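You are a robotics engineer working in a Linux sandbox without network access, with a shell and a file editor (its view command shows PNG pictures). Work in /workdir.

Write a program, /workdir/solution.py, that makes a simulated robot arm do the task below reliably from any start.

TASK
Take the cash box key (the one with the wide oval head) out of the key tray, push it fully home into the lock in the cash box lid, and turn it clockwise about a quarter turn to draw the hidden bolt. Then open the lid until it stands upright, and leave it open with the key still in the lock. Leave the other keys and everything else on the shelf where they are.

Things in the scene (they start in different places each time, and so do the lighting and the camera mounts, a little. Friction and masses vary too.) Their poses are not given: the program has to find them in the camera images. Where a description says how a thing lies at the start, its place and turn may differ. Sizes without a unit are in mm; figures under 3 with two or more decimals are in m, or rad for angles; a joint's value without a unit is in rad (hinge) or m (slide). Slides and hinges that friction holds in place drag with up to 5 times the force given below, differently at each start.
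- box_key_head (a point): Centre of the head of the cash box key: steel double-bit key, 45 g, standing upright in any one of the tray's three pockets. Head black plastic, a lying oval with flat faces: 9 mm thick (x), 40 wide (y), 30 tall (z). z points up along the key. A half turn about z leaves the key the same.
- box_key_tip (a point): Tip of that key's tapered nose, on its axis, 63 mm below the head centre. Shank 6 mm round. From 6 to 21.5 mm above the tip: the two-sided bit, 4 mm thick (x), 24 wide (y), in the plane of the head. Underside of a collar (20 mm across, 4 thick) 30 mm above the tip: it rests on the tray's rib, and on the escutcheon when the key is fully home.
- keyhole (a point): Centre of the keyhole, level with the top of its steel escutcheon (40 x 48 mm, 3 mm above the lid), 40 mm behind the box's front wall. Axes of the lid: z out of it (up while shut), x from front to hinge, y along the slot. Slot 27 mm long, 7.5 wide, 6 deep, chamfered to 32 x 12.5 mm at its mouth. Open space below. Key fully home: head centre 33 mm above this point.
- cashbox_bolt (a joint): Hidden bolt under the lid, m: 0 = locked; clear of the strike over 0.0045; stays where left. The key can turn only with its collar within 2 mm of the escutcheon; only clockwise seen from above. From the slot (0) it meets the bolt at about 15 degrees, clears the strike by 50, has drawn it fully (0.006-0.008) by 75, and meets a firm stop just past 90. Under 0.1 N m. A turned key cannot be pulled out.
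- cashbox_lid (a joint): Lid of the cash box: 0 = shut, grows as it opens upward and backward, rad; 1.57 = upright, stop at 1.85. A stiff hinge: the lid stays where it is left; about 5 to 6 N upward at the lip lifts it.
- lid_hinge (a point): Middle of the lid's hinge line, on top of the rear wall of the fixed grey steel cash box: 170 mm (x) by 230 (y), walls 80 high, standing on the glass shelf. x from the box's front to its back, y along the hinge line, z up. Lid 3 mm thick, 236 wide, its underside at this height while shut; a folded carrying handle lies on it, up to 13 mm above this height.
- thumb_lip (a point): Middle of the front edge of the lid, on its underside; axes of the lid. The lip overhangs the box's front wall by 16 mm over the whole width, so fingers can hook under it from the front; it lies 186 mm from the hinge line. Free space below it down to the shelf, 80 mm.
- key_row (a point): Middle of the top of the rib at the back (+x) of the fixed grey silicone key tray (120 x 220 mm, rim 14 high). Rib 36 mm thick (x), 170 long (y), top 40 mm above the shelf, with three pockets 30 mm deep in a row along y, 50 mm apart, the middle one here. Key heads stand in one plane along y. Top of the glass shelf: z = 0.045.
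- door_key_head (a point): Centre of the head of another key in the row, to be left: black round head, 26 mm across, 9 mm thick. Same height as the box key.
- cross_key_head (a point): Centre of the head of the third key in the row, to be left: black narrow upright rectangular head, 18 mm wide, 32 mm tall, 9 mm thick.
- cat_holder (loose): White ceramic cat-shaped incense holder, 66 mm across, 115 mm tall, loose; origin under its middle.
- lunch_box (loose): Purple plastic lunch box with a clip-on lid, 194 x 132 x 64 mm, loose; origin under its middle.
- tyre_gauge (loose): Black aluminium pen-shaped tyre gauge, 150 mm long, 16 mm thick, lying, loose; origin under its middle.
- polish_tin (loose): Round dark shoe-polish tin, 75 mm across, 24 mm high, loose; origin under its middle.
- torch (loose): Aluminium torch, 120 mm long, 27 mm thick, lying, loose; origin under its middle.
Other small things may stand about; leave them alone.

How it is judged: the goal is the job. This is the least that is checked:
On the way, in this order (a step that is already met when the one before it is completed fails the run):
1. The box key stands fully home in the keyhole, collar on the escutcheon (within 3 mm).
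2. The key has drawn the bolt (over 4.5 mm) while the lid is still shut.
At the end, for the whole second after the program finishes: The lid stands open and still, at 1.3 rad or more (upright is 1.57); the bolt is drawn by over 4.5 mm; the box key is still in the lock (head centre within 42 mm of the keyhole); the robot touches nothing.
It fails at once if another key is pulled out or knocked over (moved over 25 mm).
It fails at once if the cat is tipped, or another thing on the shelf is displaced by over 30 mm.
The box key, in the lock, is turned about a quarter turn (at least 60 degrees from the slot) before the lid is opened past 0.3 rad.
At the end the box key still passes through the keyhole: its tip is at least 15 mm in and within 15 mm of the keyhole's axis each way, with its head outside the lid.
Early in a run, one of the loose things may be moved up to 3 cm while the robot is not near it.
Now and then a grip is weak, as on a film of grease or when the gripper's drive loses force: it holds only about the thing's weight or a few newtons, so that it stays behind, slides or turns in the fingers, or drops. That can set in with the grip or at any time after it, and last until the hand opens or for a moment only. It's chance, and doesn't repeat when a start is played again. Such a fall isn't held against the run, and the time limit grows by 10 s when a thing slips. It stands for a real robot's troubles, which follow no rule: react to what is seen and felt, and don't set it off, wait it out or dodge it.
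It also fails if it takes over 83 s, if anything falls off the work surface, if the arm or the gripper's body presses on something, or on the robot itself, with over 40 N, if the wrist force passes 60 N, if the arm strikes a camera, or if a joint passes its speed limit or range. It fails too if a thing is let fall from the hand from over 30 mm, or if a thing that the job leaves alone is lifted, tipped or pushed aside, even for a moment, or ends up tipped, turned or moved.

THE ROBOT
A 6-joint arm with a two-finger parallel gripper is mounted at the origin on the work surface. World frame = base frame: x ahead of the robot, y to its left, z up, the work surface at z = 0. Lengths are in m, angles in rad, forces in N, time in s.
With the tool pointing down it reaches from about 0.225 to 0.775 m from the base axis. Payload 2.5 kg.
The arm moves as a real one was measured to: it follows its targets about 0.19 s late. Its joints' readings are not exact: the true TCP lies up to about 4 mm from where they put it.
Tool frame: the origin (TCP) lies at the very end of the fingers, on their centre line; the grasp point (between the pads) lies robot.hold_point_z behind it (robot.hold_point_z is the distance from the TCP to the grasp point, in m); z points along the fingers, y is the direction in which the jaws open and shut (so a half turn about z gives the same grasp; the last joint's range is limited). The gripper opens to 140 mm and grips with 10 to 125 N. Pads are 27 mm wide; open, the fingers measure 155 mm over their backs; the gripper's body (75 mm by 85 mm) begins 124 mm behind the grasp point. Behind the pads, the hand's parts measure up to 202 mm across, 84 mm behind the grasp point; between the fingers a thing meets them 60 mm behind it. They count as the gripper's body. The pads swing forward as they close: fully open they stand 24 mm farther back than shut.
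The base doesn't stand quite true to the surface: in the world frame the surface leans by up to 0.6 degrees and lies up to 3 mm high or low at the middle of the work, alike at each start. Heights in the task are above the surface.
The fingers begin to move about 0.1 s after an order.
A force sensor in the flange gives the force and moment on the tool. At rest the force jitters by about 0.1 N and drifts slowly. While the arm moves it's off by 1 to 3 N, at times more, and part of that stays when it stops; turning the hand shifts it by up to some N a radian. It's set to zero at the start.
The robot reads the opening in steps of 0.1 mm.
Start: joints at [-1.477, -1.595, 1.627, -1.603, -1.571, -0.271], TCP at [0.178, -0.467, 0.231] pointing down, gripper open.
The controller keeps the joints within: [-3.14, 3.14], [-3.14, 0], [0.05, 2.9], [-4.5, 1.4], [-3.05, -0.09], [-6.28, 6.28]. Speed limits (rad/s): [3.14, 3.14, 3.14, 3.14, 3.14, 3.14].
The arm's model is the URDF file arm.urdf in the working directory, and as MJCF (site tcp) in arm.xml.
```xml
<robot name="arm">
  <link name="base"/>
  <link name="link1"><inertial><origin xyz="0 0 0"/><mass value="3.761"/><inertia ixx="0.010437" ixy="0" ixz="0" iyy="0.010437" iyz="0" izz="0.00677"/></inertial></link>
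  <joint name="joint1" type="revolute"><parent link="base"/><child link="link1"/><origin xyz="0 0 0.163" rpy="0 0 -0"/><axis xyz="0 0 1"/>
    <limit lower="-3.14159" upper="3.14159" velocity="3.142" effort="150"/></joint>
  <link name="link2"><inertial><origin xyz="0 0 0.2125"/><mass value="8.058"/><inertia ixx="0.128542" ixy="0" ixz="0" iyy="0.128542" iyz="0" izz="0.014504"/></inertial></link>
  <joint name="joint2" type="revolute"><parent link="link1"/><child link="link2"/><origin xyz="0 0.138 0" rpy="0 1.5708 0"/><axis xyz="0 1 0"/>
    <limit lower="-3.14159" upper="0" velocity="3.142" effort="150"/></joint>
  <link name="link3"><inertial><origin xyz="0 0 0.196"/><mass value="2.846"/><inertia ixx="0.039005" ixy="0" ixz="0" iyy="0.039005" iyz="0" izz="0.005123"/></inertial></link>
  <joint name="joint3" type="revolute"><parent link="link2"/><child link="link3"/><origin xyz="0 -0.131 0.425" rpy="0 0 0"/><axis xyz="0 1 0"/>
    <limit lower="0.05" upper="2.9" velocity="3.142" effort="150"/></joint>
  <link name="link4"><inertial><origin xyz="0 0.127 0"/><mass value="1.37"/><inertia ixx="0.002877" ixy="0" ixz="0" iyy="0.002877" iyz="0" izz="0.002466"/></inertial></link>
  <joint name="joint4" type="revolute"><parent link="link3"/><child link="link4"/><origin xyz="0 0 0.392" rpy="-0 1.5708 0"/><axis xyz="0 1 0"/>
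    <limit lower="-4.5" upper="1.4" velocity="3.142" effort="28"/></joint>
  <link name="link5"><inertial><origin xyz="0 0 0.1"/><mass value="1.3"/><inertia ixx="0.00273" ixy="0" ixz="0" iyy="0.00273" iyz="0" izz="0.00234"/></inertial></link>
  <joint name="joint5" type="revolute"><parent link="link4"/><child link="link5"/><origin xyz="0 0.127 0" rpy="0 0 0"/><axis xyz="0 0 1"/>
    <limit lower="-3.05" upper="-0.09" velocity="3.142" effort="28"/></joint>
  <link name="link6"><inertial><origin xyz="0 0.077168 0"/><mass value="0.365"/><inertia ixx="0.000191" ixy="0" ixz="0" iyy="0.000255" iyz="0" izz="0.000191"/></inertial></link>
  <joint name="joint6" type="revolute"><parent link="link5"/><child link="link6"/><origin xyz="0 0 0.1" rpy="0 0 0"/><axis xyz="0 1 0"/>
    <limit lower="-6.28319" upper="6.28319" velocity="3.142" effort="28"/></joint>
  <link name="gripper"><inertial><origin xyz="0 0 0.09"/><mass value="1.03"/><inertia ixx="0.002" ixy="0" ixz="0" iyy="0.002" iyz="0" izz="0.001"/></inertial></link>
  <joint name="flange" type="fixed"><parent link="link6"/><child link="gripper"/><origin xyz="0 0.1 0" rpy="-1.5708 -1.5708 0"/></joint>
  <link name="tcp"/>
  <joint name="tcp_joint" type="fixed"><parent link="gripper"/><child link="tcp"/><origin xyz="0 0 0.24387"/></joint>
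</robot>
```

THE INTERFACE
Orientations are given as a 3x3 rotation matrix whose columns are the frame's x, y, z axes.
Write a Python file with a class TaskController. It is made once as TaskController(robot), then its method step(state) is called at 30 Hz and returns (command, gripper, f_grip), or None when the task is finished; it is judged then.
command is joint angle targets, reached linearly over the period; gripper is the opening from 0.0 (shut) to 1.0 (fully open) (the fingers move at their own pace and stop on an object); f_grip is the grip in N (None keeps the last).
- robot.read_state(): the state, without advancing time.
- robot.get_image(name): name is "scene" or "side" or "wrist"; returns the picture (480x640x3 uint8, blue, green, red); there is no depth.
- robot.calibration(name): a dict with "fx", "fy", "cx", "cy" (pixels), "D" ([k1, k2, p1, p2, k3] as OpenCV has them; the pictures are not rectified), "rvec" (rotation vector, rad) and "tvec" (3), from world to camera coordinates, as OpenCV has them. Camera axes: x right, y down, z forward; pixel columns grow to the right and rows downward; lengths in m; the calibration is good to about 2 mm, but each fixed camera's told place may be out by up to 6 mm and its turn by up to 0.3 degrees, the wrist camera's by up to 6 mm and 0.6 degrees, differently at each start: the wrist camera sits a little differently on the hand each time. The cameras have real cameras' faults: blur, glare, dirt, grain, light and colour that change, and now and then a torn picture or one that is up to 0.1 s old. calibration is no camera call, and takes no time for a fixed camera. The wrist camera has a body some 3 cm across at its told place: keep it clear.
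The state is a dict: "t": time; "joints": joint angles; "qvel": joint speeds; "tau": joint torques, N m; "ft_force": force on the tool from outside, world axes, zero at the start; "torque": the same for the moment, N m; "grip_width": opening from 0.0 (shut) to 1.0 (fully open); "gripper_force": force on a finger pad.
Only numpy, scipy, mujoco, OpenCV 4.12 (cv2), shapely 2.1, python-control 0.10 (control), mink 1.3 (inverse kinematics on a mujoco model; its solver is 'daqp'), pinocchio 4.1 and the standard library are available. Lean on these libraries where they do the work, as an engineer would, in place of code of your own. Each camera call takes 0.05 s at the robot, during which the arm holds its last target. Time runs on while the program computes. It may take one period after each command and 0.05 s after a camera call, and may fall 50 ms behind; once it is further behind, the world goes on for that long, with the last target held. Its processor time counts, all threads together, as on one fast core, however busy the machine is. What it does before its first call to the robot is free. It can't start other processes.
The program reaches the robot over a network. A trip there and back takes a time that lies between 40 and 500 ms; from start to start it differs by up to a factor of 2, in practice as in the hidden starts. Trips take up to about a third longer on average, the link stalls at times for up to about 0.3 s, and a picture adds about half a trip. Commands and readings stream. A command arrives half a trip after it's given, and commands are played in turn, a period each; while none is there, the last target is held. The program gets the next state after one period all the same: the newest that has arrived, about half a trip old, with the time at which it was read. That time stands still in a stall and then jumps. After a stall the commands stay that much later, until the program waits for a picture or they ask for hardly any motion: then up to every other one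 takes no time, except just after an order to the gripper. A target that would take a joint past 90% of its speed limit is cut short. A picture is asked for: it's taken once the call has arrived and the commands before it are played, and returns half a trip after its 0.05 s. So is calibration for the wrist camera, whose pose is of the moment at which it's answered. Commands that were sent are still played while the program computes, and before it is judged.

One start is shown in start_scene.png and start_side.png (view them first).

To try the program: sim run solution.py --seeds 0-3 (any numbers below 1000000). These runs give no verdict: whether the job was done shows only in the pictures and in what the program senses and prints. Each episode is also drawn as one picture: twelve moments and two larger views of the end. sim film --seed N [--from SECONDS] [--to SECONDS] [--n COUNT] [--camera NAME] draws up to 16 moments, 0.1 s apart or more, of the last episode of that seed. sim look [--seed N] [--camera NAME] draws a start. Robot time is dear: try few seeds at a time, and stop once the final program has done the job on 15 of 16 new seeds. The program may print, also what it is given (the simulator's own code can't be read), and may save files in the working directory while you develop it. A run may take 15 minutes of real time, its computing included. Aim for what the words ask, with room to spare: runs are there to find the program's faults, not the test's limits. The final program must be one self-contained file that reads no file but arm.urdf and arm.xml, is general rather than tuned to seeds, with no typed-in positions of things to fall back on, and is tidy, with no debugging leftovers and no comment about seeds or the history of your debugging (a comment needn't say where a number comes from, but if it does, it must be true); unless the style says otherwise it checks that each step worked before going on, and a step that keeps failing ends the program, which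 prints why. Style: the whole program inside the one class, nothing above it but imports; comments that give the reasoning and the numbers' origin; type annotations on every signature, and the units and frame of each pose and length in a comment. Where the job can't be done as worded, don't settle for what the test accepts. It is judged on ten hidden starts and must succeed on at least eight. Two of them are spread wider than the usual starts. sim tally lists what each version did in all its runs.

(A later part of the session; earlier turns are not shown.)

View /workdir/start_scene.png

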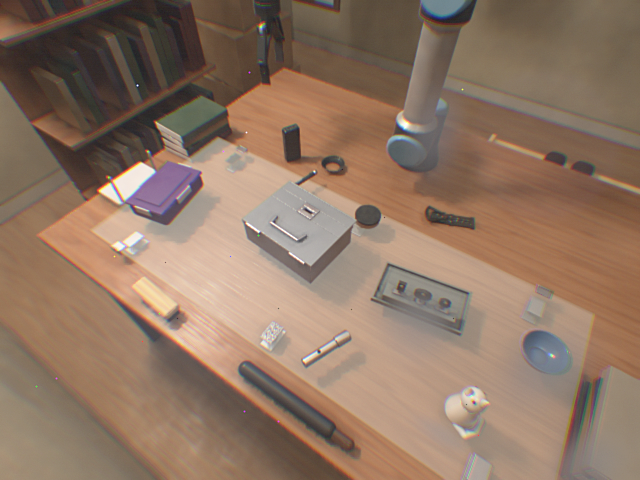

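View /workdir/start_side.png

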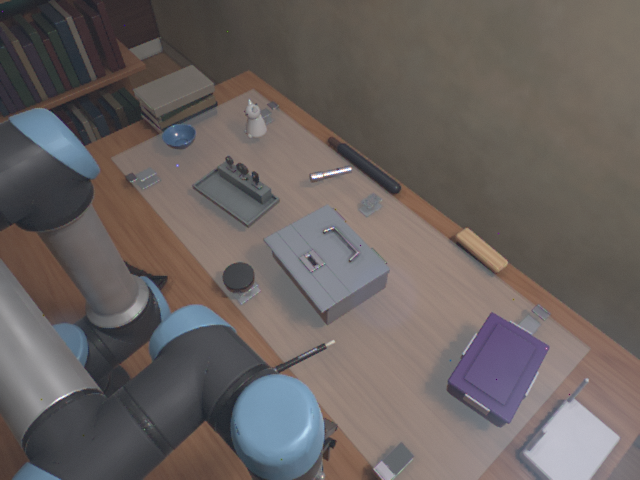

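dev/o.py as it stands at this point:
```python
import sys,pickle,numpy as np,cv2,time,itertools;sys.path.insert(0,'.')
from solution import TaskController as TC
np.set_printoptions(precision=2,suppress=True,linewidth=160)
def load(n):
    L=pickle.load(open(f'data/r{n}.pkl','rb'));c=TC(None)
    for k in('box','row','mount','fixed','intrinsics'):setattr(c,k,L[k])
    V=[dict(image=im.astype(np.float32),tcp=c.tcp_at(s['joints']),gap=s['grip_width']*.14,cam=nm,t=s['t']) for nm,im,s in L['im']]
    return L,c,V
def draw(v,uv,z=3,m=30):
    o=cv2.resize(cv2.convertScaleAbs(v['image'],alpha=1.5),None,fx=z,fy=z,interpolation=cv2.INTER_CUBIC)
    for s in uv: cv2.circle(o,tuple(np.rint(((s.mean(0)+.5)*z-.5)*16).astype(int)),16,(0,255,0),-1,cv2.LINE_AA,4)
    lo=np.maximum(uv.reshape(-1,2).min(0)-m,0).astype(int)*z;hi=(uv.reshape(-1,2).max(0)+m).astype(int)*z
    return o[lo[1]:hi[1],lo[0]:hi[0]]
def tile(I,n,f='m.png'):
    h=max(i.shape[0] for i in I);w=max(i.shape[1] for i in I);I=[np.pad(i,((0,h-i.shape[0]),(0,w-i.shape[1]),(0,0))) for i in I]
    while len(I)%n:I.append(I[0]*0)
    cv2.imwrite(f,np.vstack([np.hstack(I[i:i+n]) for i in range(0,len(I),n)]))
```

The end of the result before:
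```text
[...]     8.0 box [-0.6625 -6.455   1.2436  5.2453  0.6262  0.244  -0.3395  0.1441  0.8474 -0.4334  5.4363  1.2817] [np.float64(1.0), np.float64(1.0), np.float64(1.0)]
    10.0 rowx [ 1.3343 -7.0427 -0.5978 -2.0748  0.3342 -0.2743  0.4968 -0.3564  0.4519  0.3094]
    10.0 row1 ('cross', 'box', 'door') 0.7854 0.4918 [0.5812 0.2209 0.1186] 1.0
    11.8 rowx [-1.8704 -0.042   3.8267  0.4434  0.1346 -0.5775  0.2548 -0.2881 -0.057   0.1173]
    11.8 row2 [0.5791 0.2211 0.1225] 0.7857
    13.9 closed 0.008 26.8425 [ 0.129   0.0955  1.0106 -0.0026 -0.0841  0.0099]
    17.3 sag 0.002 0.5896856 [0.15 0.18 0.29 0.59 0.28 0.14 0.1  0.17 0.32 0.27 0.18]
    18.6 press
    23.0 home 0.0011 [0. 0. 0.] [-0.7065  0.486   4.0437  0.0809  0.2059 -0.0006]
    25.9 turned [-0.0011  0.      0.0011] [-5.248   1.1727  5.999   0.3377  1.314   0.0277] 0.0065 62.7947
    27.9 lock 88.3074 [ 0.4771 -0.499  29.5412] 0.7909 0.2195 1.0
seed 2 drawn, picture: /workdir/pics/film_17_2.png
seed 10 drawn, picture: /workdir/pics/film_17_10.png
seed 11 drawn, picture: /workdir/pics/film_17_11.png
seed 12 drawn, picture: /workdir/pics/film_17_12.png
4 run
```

```bash
cd /workdir; sim film --seed 12 --from 28.6 --to 29.8 --n 6 --camera side; sim film --seed 12 --from 28.6 --to 29.8 --n 6 --camera scene
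```

View /workdir/pics/film_17_12.png

```text
picture: /workdir/pics/part_0_12.png
picture: /workdir/pics/part_1_12.png
```

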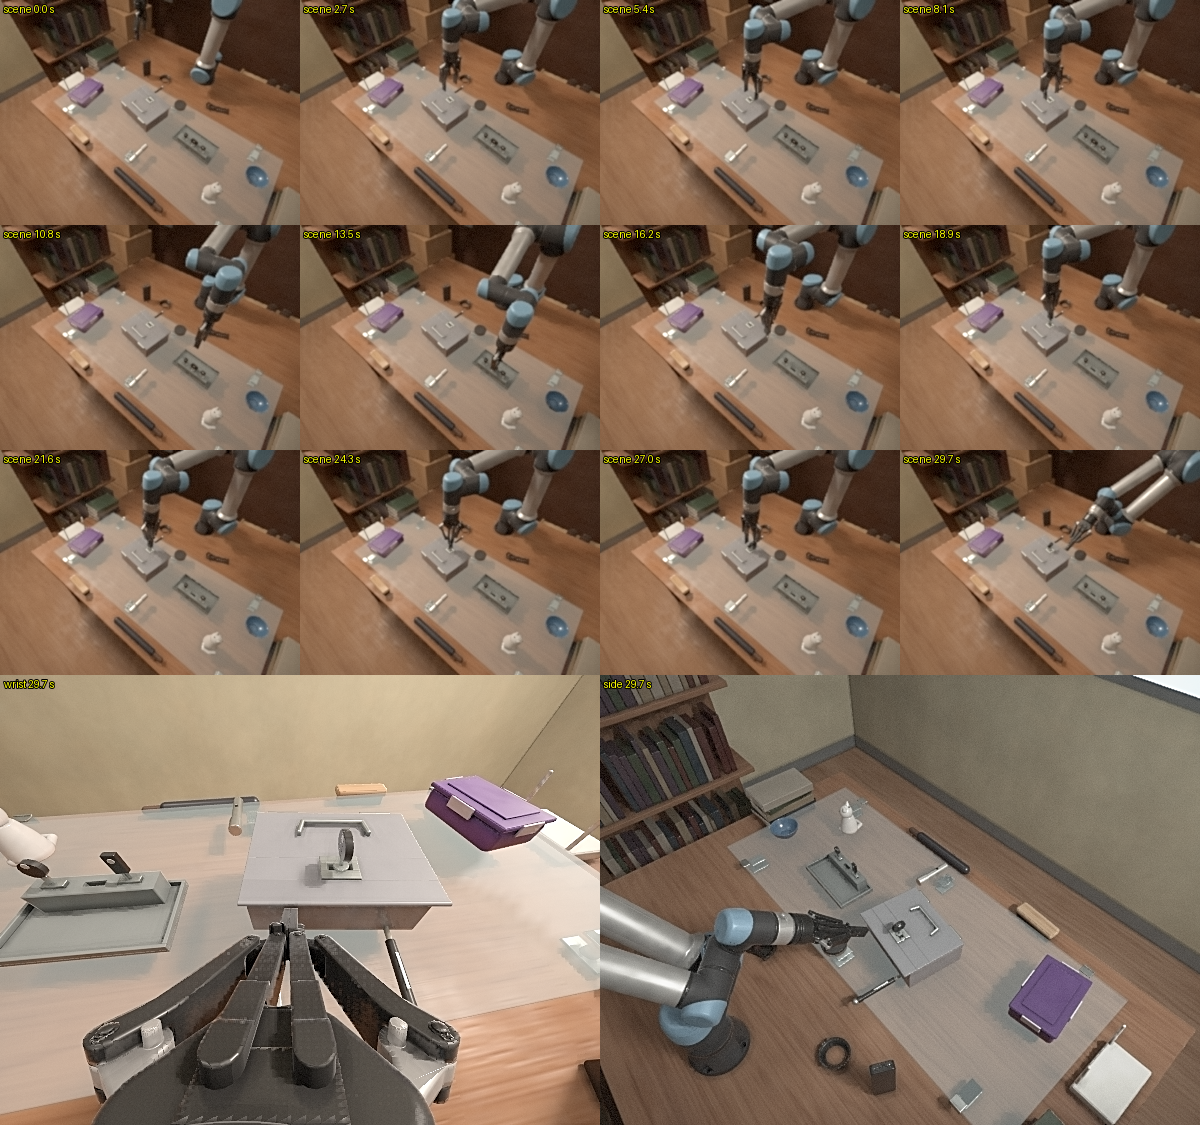

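```bash
cd /workdir; cat > dev/o2.py <<'E'
from o import *
for n in('76406','56870','76906','27594'):
    L,c,V=load(n);a=np.array(L['tr']);print(n,a[a[:,3].argmax(),1:7])
q0=a[len(a)//2,1:7]
def ik(T,q):
    c.joints=q.copy();c.target=c.tcp_at(q)
    for _ in c.move(T,speed=2):pass
    return c.joints,np.abs(c.tcp_at(c.joints)-T).max()
def hook(tilt,swing,y,angle=0,depth=-.008,rise=-.004):
    slope=max(angle,np.pi/2-tilt);lip=c.HINGE+.186*np.array([-np.cos(angle),0,np.sin(angle)])
    corner=lip+depth*np.array([np.cos(slope),0,-np.sin(slope)])+[0,y,rise]
    return c.box@c.pose(corner,[0,-tilt,0])@c.hand([0,0,0],0)@c.pose([-.0135,0,0],[swing,0,0])
c.box=c.pose([.512,-.111,.132]);print('seed12',ik(hook(np.radians(50),0,.06,0,-.03,.03),q0))
for bx in([.512,-.111,0],[.46,-.05,0],[.46,-.1,.4],[.46,-.1,-.4],[.55,-.2,0],[.6,-.3,.4]):
    c.box=c.pose([bx[0],bx[1],.131],[0,0,bx[2]]);print(bx)
    for tilt,sw,y in((50,0,.06),(50,0,-.06),(40,0,-.06),(35,0,-.06),(45,25,-.06),(45,-25,-.06),(45,-35,-.06),(40,-30,-.06),(45,35,.06)):
        T=hook(np.radians(tilt),np.radians(sw),y);q,e=ik(T,q0);print('   ',tilt,sw,y,q,round(e,4),c.apply(T,np.array([0,0,-.344])))
E
python dev/o2.py
```

```text
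76406 [-0.86 -1.87  2.76 -3.21 -1.09 -0.45]
56870 [-1.08 -1.98  2.75 -2.94 -0.9  -0.74]
76906 [-1.14 -2.08  2.8  -2.89 -0.89 -0.74]
27594 [-1.21 -2.07  2.79 -2.88 -0.89 -0.75]
seed12 (array([-1.22, -2.69,  2.69, -1.96, -0.77, -1.06]), np.float64(6.694240994864487e-11))
[0.512, -0.111, 0]
    50 0 0.06 [-1.09 -2.43  2.83 -2.48 -0.82 -0.89] 0.0 [ 0.18 -0.05  0.34]
    50 0 -0.06 [-1.34 -2.1   2.69 -2.43 -0.73 -1.22] 0.0 [ 0.18 -0.17  0.34]
    40 0 -0.06 [-1.16 -2.04  2.55 -2.4  -0.94 -1.06] 0.0 [ 0.22 -0.17  0.38]
    35 0 -0.06 [-1.08 -2.    2.48 -2.36 -1.04 -0.99] 0.0 [ 0.24 -0.17  0.4 ]
    45 25 -0.06 [-1.32 -1.72  2.28 -1.77 -0.76 -1.66] 0.0 [ 0.22 -0.32  0.34]
    45 -25 -0.06 [-0.76 -1.89  2.78 -3.33 -1.43 -0.52] 0.0 [ 0.22 -0.03  0.34]
    45 -35 -0.06 [-0.48 -1.65  2.75 -3.61 -1.82 -0.34] 0.0 [0.24 0.03 0.32]
    40 -30 -0.06 [-0.56 -1.82  2.7  -3.29 -1.7  -0.43] 0.0 [0.25 0.   0.35]
    45 35 0.06 [-1.2  -1.8   2.37 -1.63 -0.72 -1.69] 0.0 [ 0.24 -0.25  0.32]
[0.46, -0.05, 0]
    50 0 0.06 [-1.24 -3.14  2.78 -1.58 -0.76 -1.08] 0.0115 [0.13 0.01 0.34]
    50 0 -0.06 [-1.65 -2.74  2.7  -1.43 -0.7  -1.69] 0.0 [ 0.13 -0.11  0.34]
    40 0 -0.06 [-1.31 -2.48  2.64 -1.94 -0.9  -1.24] 0.0 [ 0.17 -0.11  0.38]
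    35 0 -0.06 [-1.18 -2.37  2.59 -2.05 -1.01 -1.1 ] 0.0 [ 0.19 -0.11  0.4 ]
    45 25 -0.06 [-1.44 -1.97  2.42 -1.54 -0.81 -1.82] 0.0 [ 0.17 -0.26  0.34]
    45 -25 -0.06 [-0.69 -2.29  2.89 -3.05 -1.49 -0.47] 0.0 [0.17 0.04 0.34]
    45 -35 -0.06 [-0.27 -1.82  2.85 -3.49 -1.98 -0.2 ] 0.0 [0.19 0.09 0.32]
    40 -30 -0.06 [-0.4  -2.06  2.8  -3.13 -1.82 -0.31] 0.0 [0.2  0.06 0.35]
    45 35 0.06 [-1.31 -2.09  2.51 -1.38 -0.78 -1.82] 0.0 [ 0.19 -0.19  0.32]
[0.46, -0.1, 0.4]
    50 0 0.06 [-1.6  -2.36  2.57 -1.32 -0.8  -2.19] 0.0 [ 0.13 -0.17  0.34]
    50 0 -0.06 [-1.43 -1.87  2.41 -1.82 -0.74 -1.96] 0.0 [ 0.18 -0.29  0.34]
    40 0 -0.06 [-1.3  -1.89  2.35 -1.92 -0.88 -1.74] 0.0 [ 0.21 -0.27  0.38]
    35 0 -0.06 [-1.23 -1.89  2.31 -1.96 -0.96 -1.64] 0.0 [ 0.24 -0.26  0.4 ]
    45 25 -0.06 [-1.26 -1.47  1.97 -1.43 -0.92 -2.06] 0.0 [ 0.27 -0.4   0.34]
    45 -25 -0.06 [-1.41 -2.29  2.78 -2.44 -0.76 -1.46] 0.0 [ 0.16 -0.13  0.34]
    45 -35 -0.06 [-1.32 -2.29  2.9  -2.88 -0.86 -1.19] 0.005 [ 0.16 -0.08  0.32]
    40 -30 -0.06 [-1.25 -2.26  2.8  -2.71 -0.93 -1.25] 0.0 [ 0.17 -0.1   0.35]
    45 35 0.06 [-1.22 -1.58  2.12 -1.3  -0.99 -2.13] 0.0 [ 0.26 -0.33  0.32]
[0.46, -0.1, -0.4]
    50 0 0.06 [-0.3  -2.06  2.85 -3.23 -1.64  0.06] 0.0 [0.18 0.09 0.34]
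    50 0 -0.06 [-1.51 -3.14  2.81 -1.72 -0.81 -0.92] 0.0065 [ 0.13 -0.03  0.34]
    40 0 -0.06 [-1.13 -2.61  2.74 -2.26 -1.13 -0.6 ] 0.0 [ 0.17 -0.04  0.38]
    35 0 -0.06 [-1.02 -2.45  2.66 -2.3  -1.23 -0.53] 0.0 [ 0.19 -0.05  0.4 ]
    45 25 -0.06 [-1.71 -2.42  2.6  -1.39 -0.75 -1.64] 0.0 [ 0.11 -0.18  0.34]
    45 -25 -0.06 [-0.2  -1.89  2.74 -3.12 -2.15  0.17] 0.0 [0.22 0.09 0.34]
    45 -35 -0.06 [-0.01 -1.7   2.64 -3.01 -2.42  0.42] 0.0 [0.26 0.13 0.32]
    40 -30 -0.06 [-0.11 -1.85  2.63 -2.89 -2.26  0.29] 0.0 [0.26 0.11 0.35]
    45 35 0.06 [-1.4  -2.47  2.68 -1.51 -0.65 -1.4 ] 0.0 [ 0.16 -0.12  0.32]
[0.55, -0.2, 0]
    50 0 0.06 [-1.12 -1.95  2.7  -2.8  -0.81 -0.93] 0.0 [ 0.22 -0.14  0.34]
    50 0 -0.06 [-1.29 -1.71  2.5  -2.68 -0.74 -1.14] 0.0 [ 0.22 -0.26  0.34]
    40 0 -0.06 [-1.17 -1.74  2.37 -2.52 -0.94 -1.06] 0.0 [ 0.26 -0.26  0.38]
    35 0 -0.06 [-1.1  -1.73  2.3  -2.45 -1.03 -1.02] 0.0 [ 0.28 -0.26  0.4 ]
    45 25 -0.06 [-1.29 -1.48  2.06 -1.81 -0.75 -1.62] 0.0 [ 0.26 -0.41  0.34]
    45 -25 -0.06 [-0.91 -1.66  2.63 -3.39 -1.32 -0.61] 0.0 [ 0.26 -0.11  0.34]
    45 -35 -0.06 [-0.71 -1.51  2.63 -3.64 -1.63 -0.48] 0.0 [ 0.28 -0.06  0.32]
    40 -30 -0.06 [-0.76 -1.64  2.58 -3.35 -1.55 -0.56] 0.0 [ 0.29 -0.09  0.35]
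    45 35 0.06 [-1.19 -1.55  2.16 -1.68 -0.72 -1.68] 0.0 [ 0.28 -0.34  0.32]
[0.6, -0.3, 0.4]
    50 0 0.06 [-1.24 -1.49  2.16 -2.15 -0.7  -1.68] 0.0 [ 0.27 -0.37  0.34]
    50 0 -0.06 [-1.23 -1.24  1.83 -2.1  -0.7  -1.66] 0.0 [ 0.32 -0.49  0.34]
    40 0 -0.06 [-1.15 -1.26  1.76 -2.08 -0.87 -1.55] 0.0 [ 0.35 -0.47  0.38]
    35 0 -0.06 [-1.11 -1.27  1.72 -2.06 -0.96 -1.5 ] 0.0 [ 0.38 -0.46  0.4 ]
    45 25 -0.06 [-1.16 -0.92  1.21 -1.28 -0.87 -1.96] 0.0 [ 0.41 -0.6   0.34]
    45 -25 -0.06 [-1.15 -1.36  2.22 -3.03 -0.89 -1.15] 0.0 [ 0.3  -0.33  0.34]
    45 -35 -0.06 [-1.09 -1.32  2.32 -3.4  -1.01 -0.98] 0.0 [ 0.3  -0.28  0.32]
    40 -30 -0.06 [-1.07 -1.38  2.24 -3.13 -1.04 -1.08] 0.0 [ 0.31 -0.3   0.35]
    45 35 0.06 [-1.12 -1.04  1.41 -1.19 -0.92 -2.05] 0.0 [ 0.4  -0.53  0.32]
```

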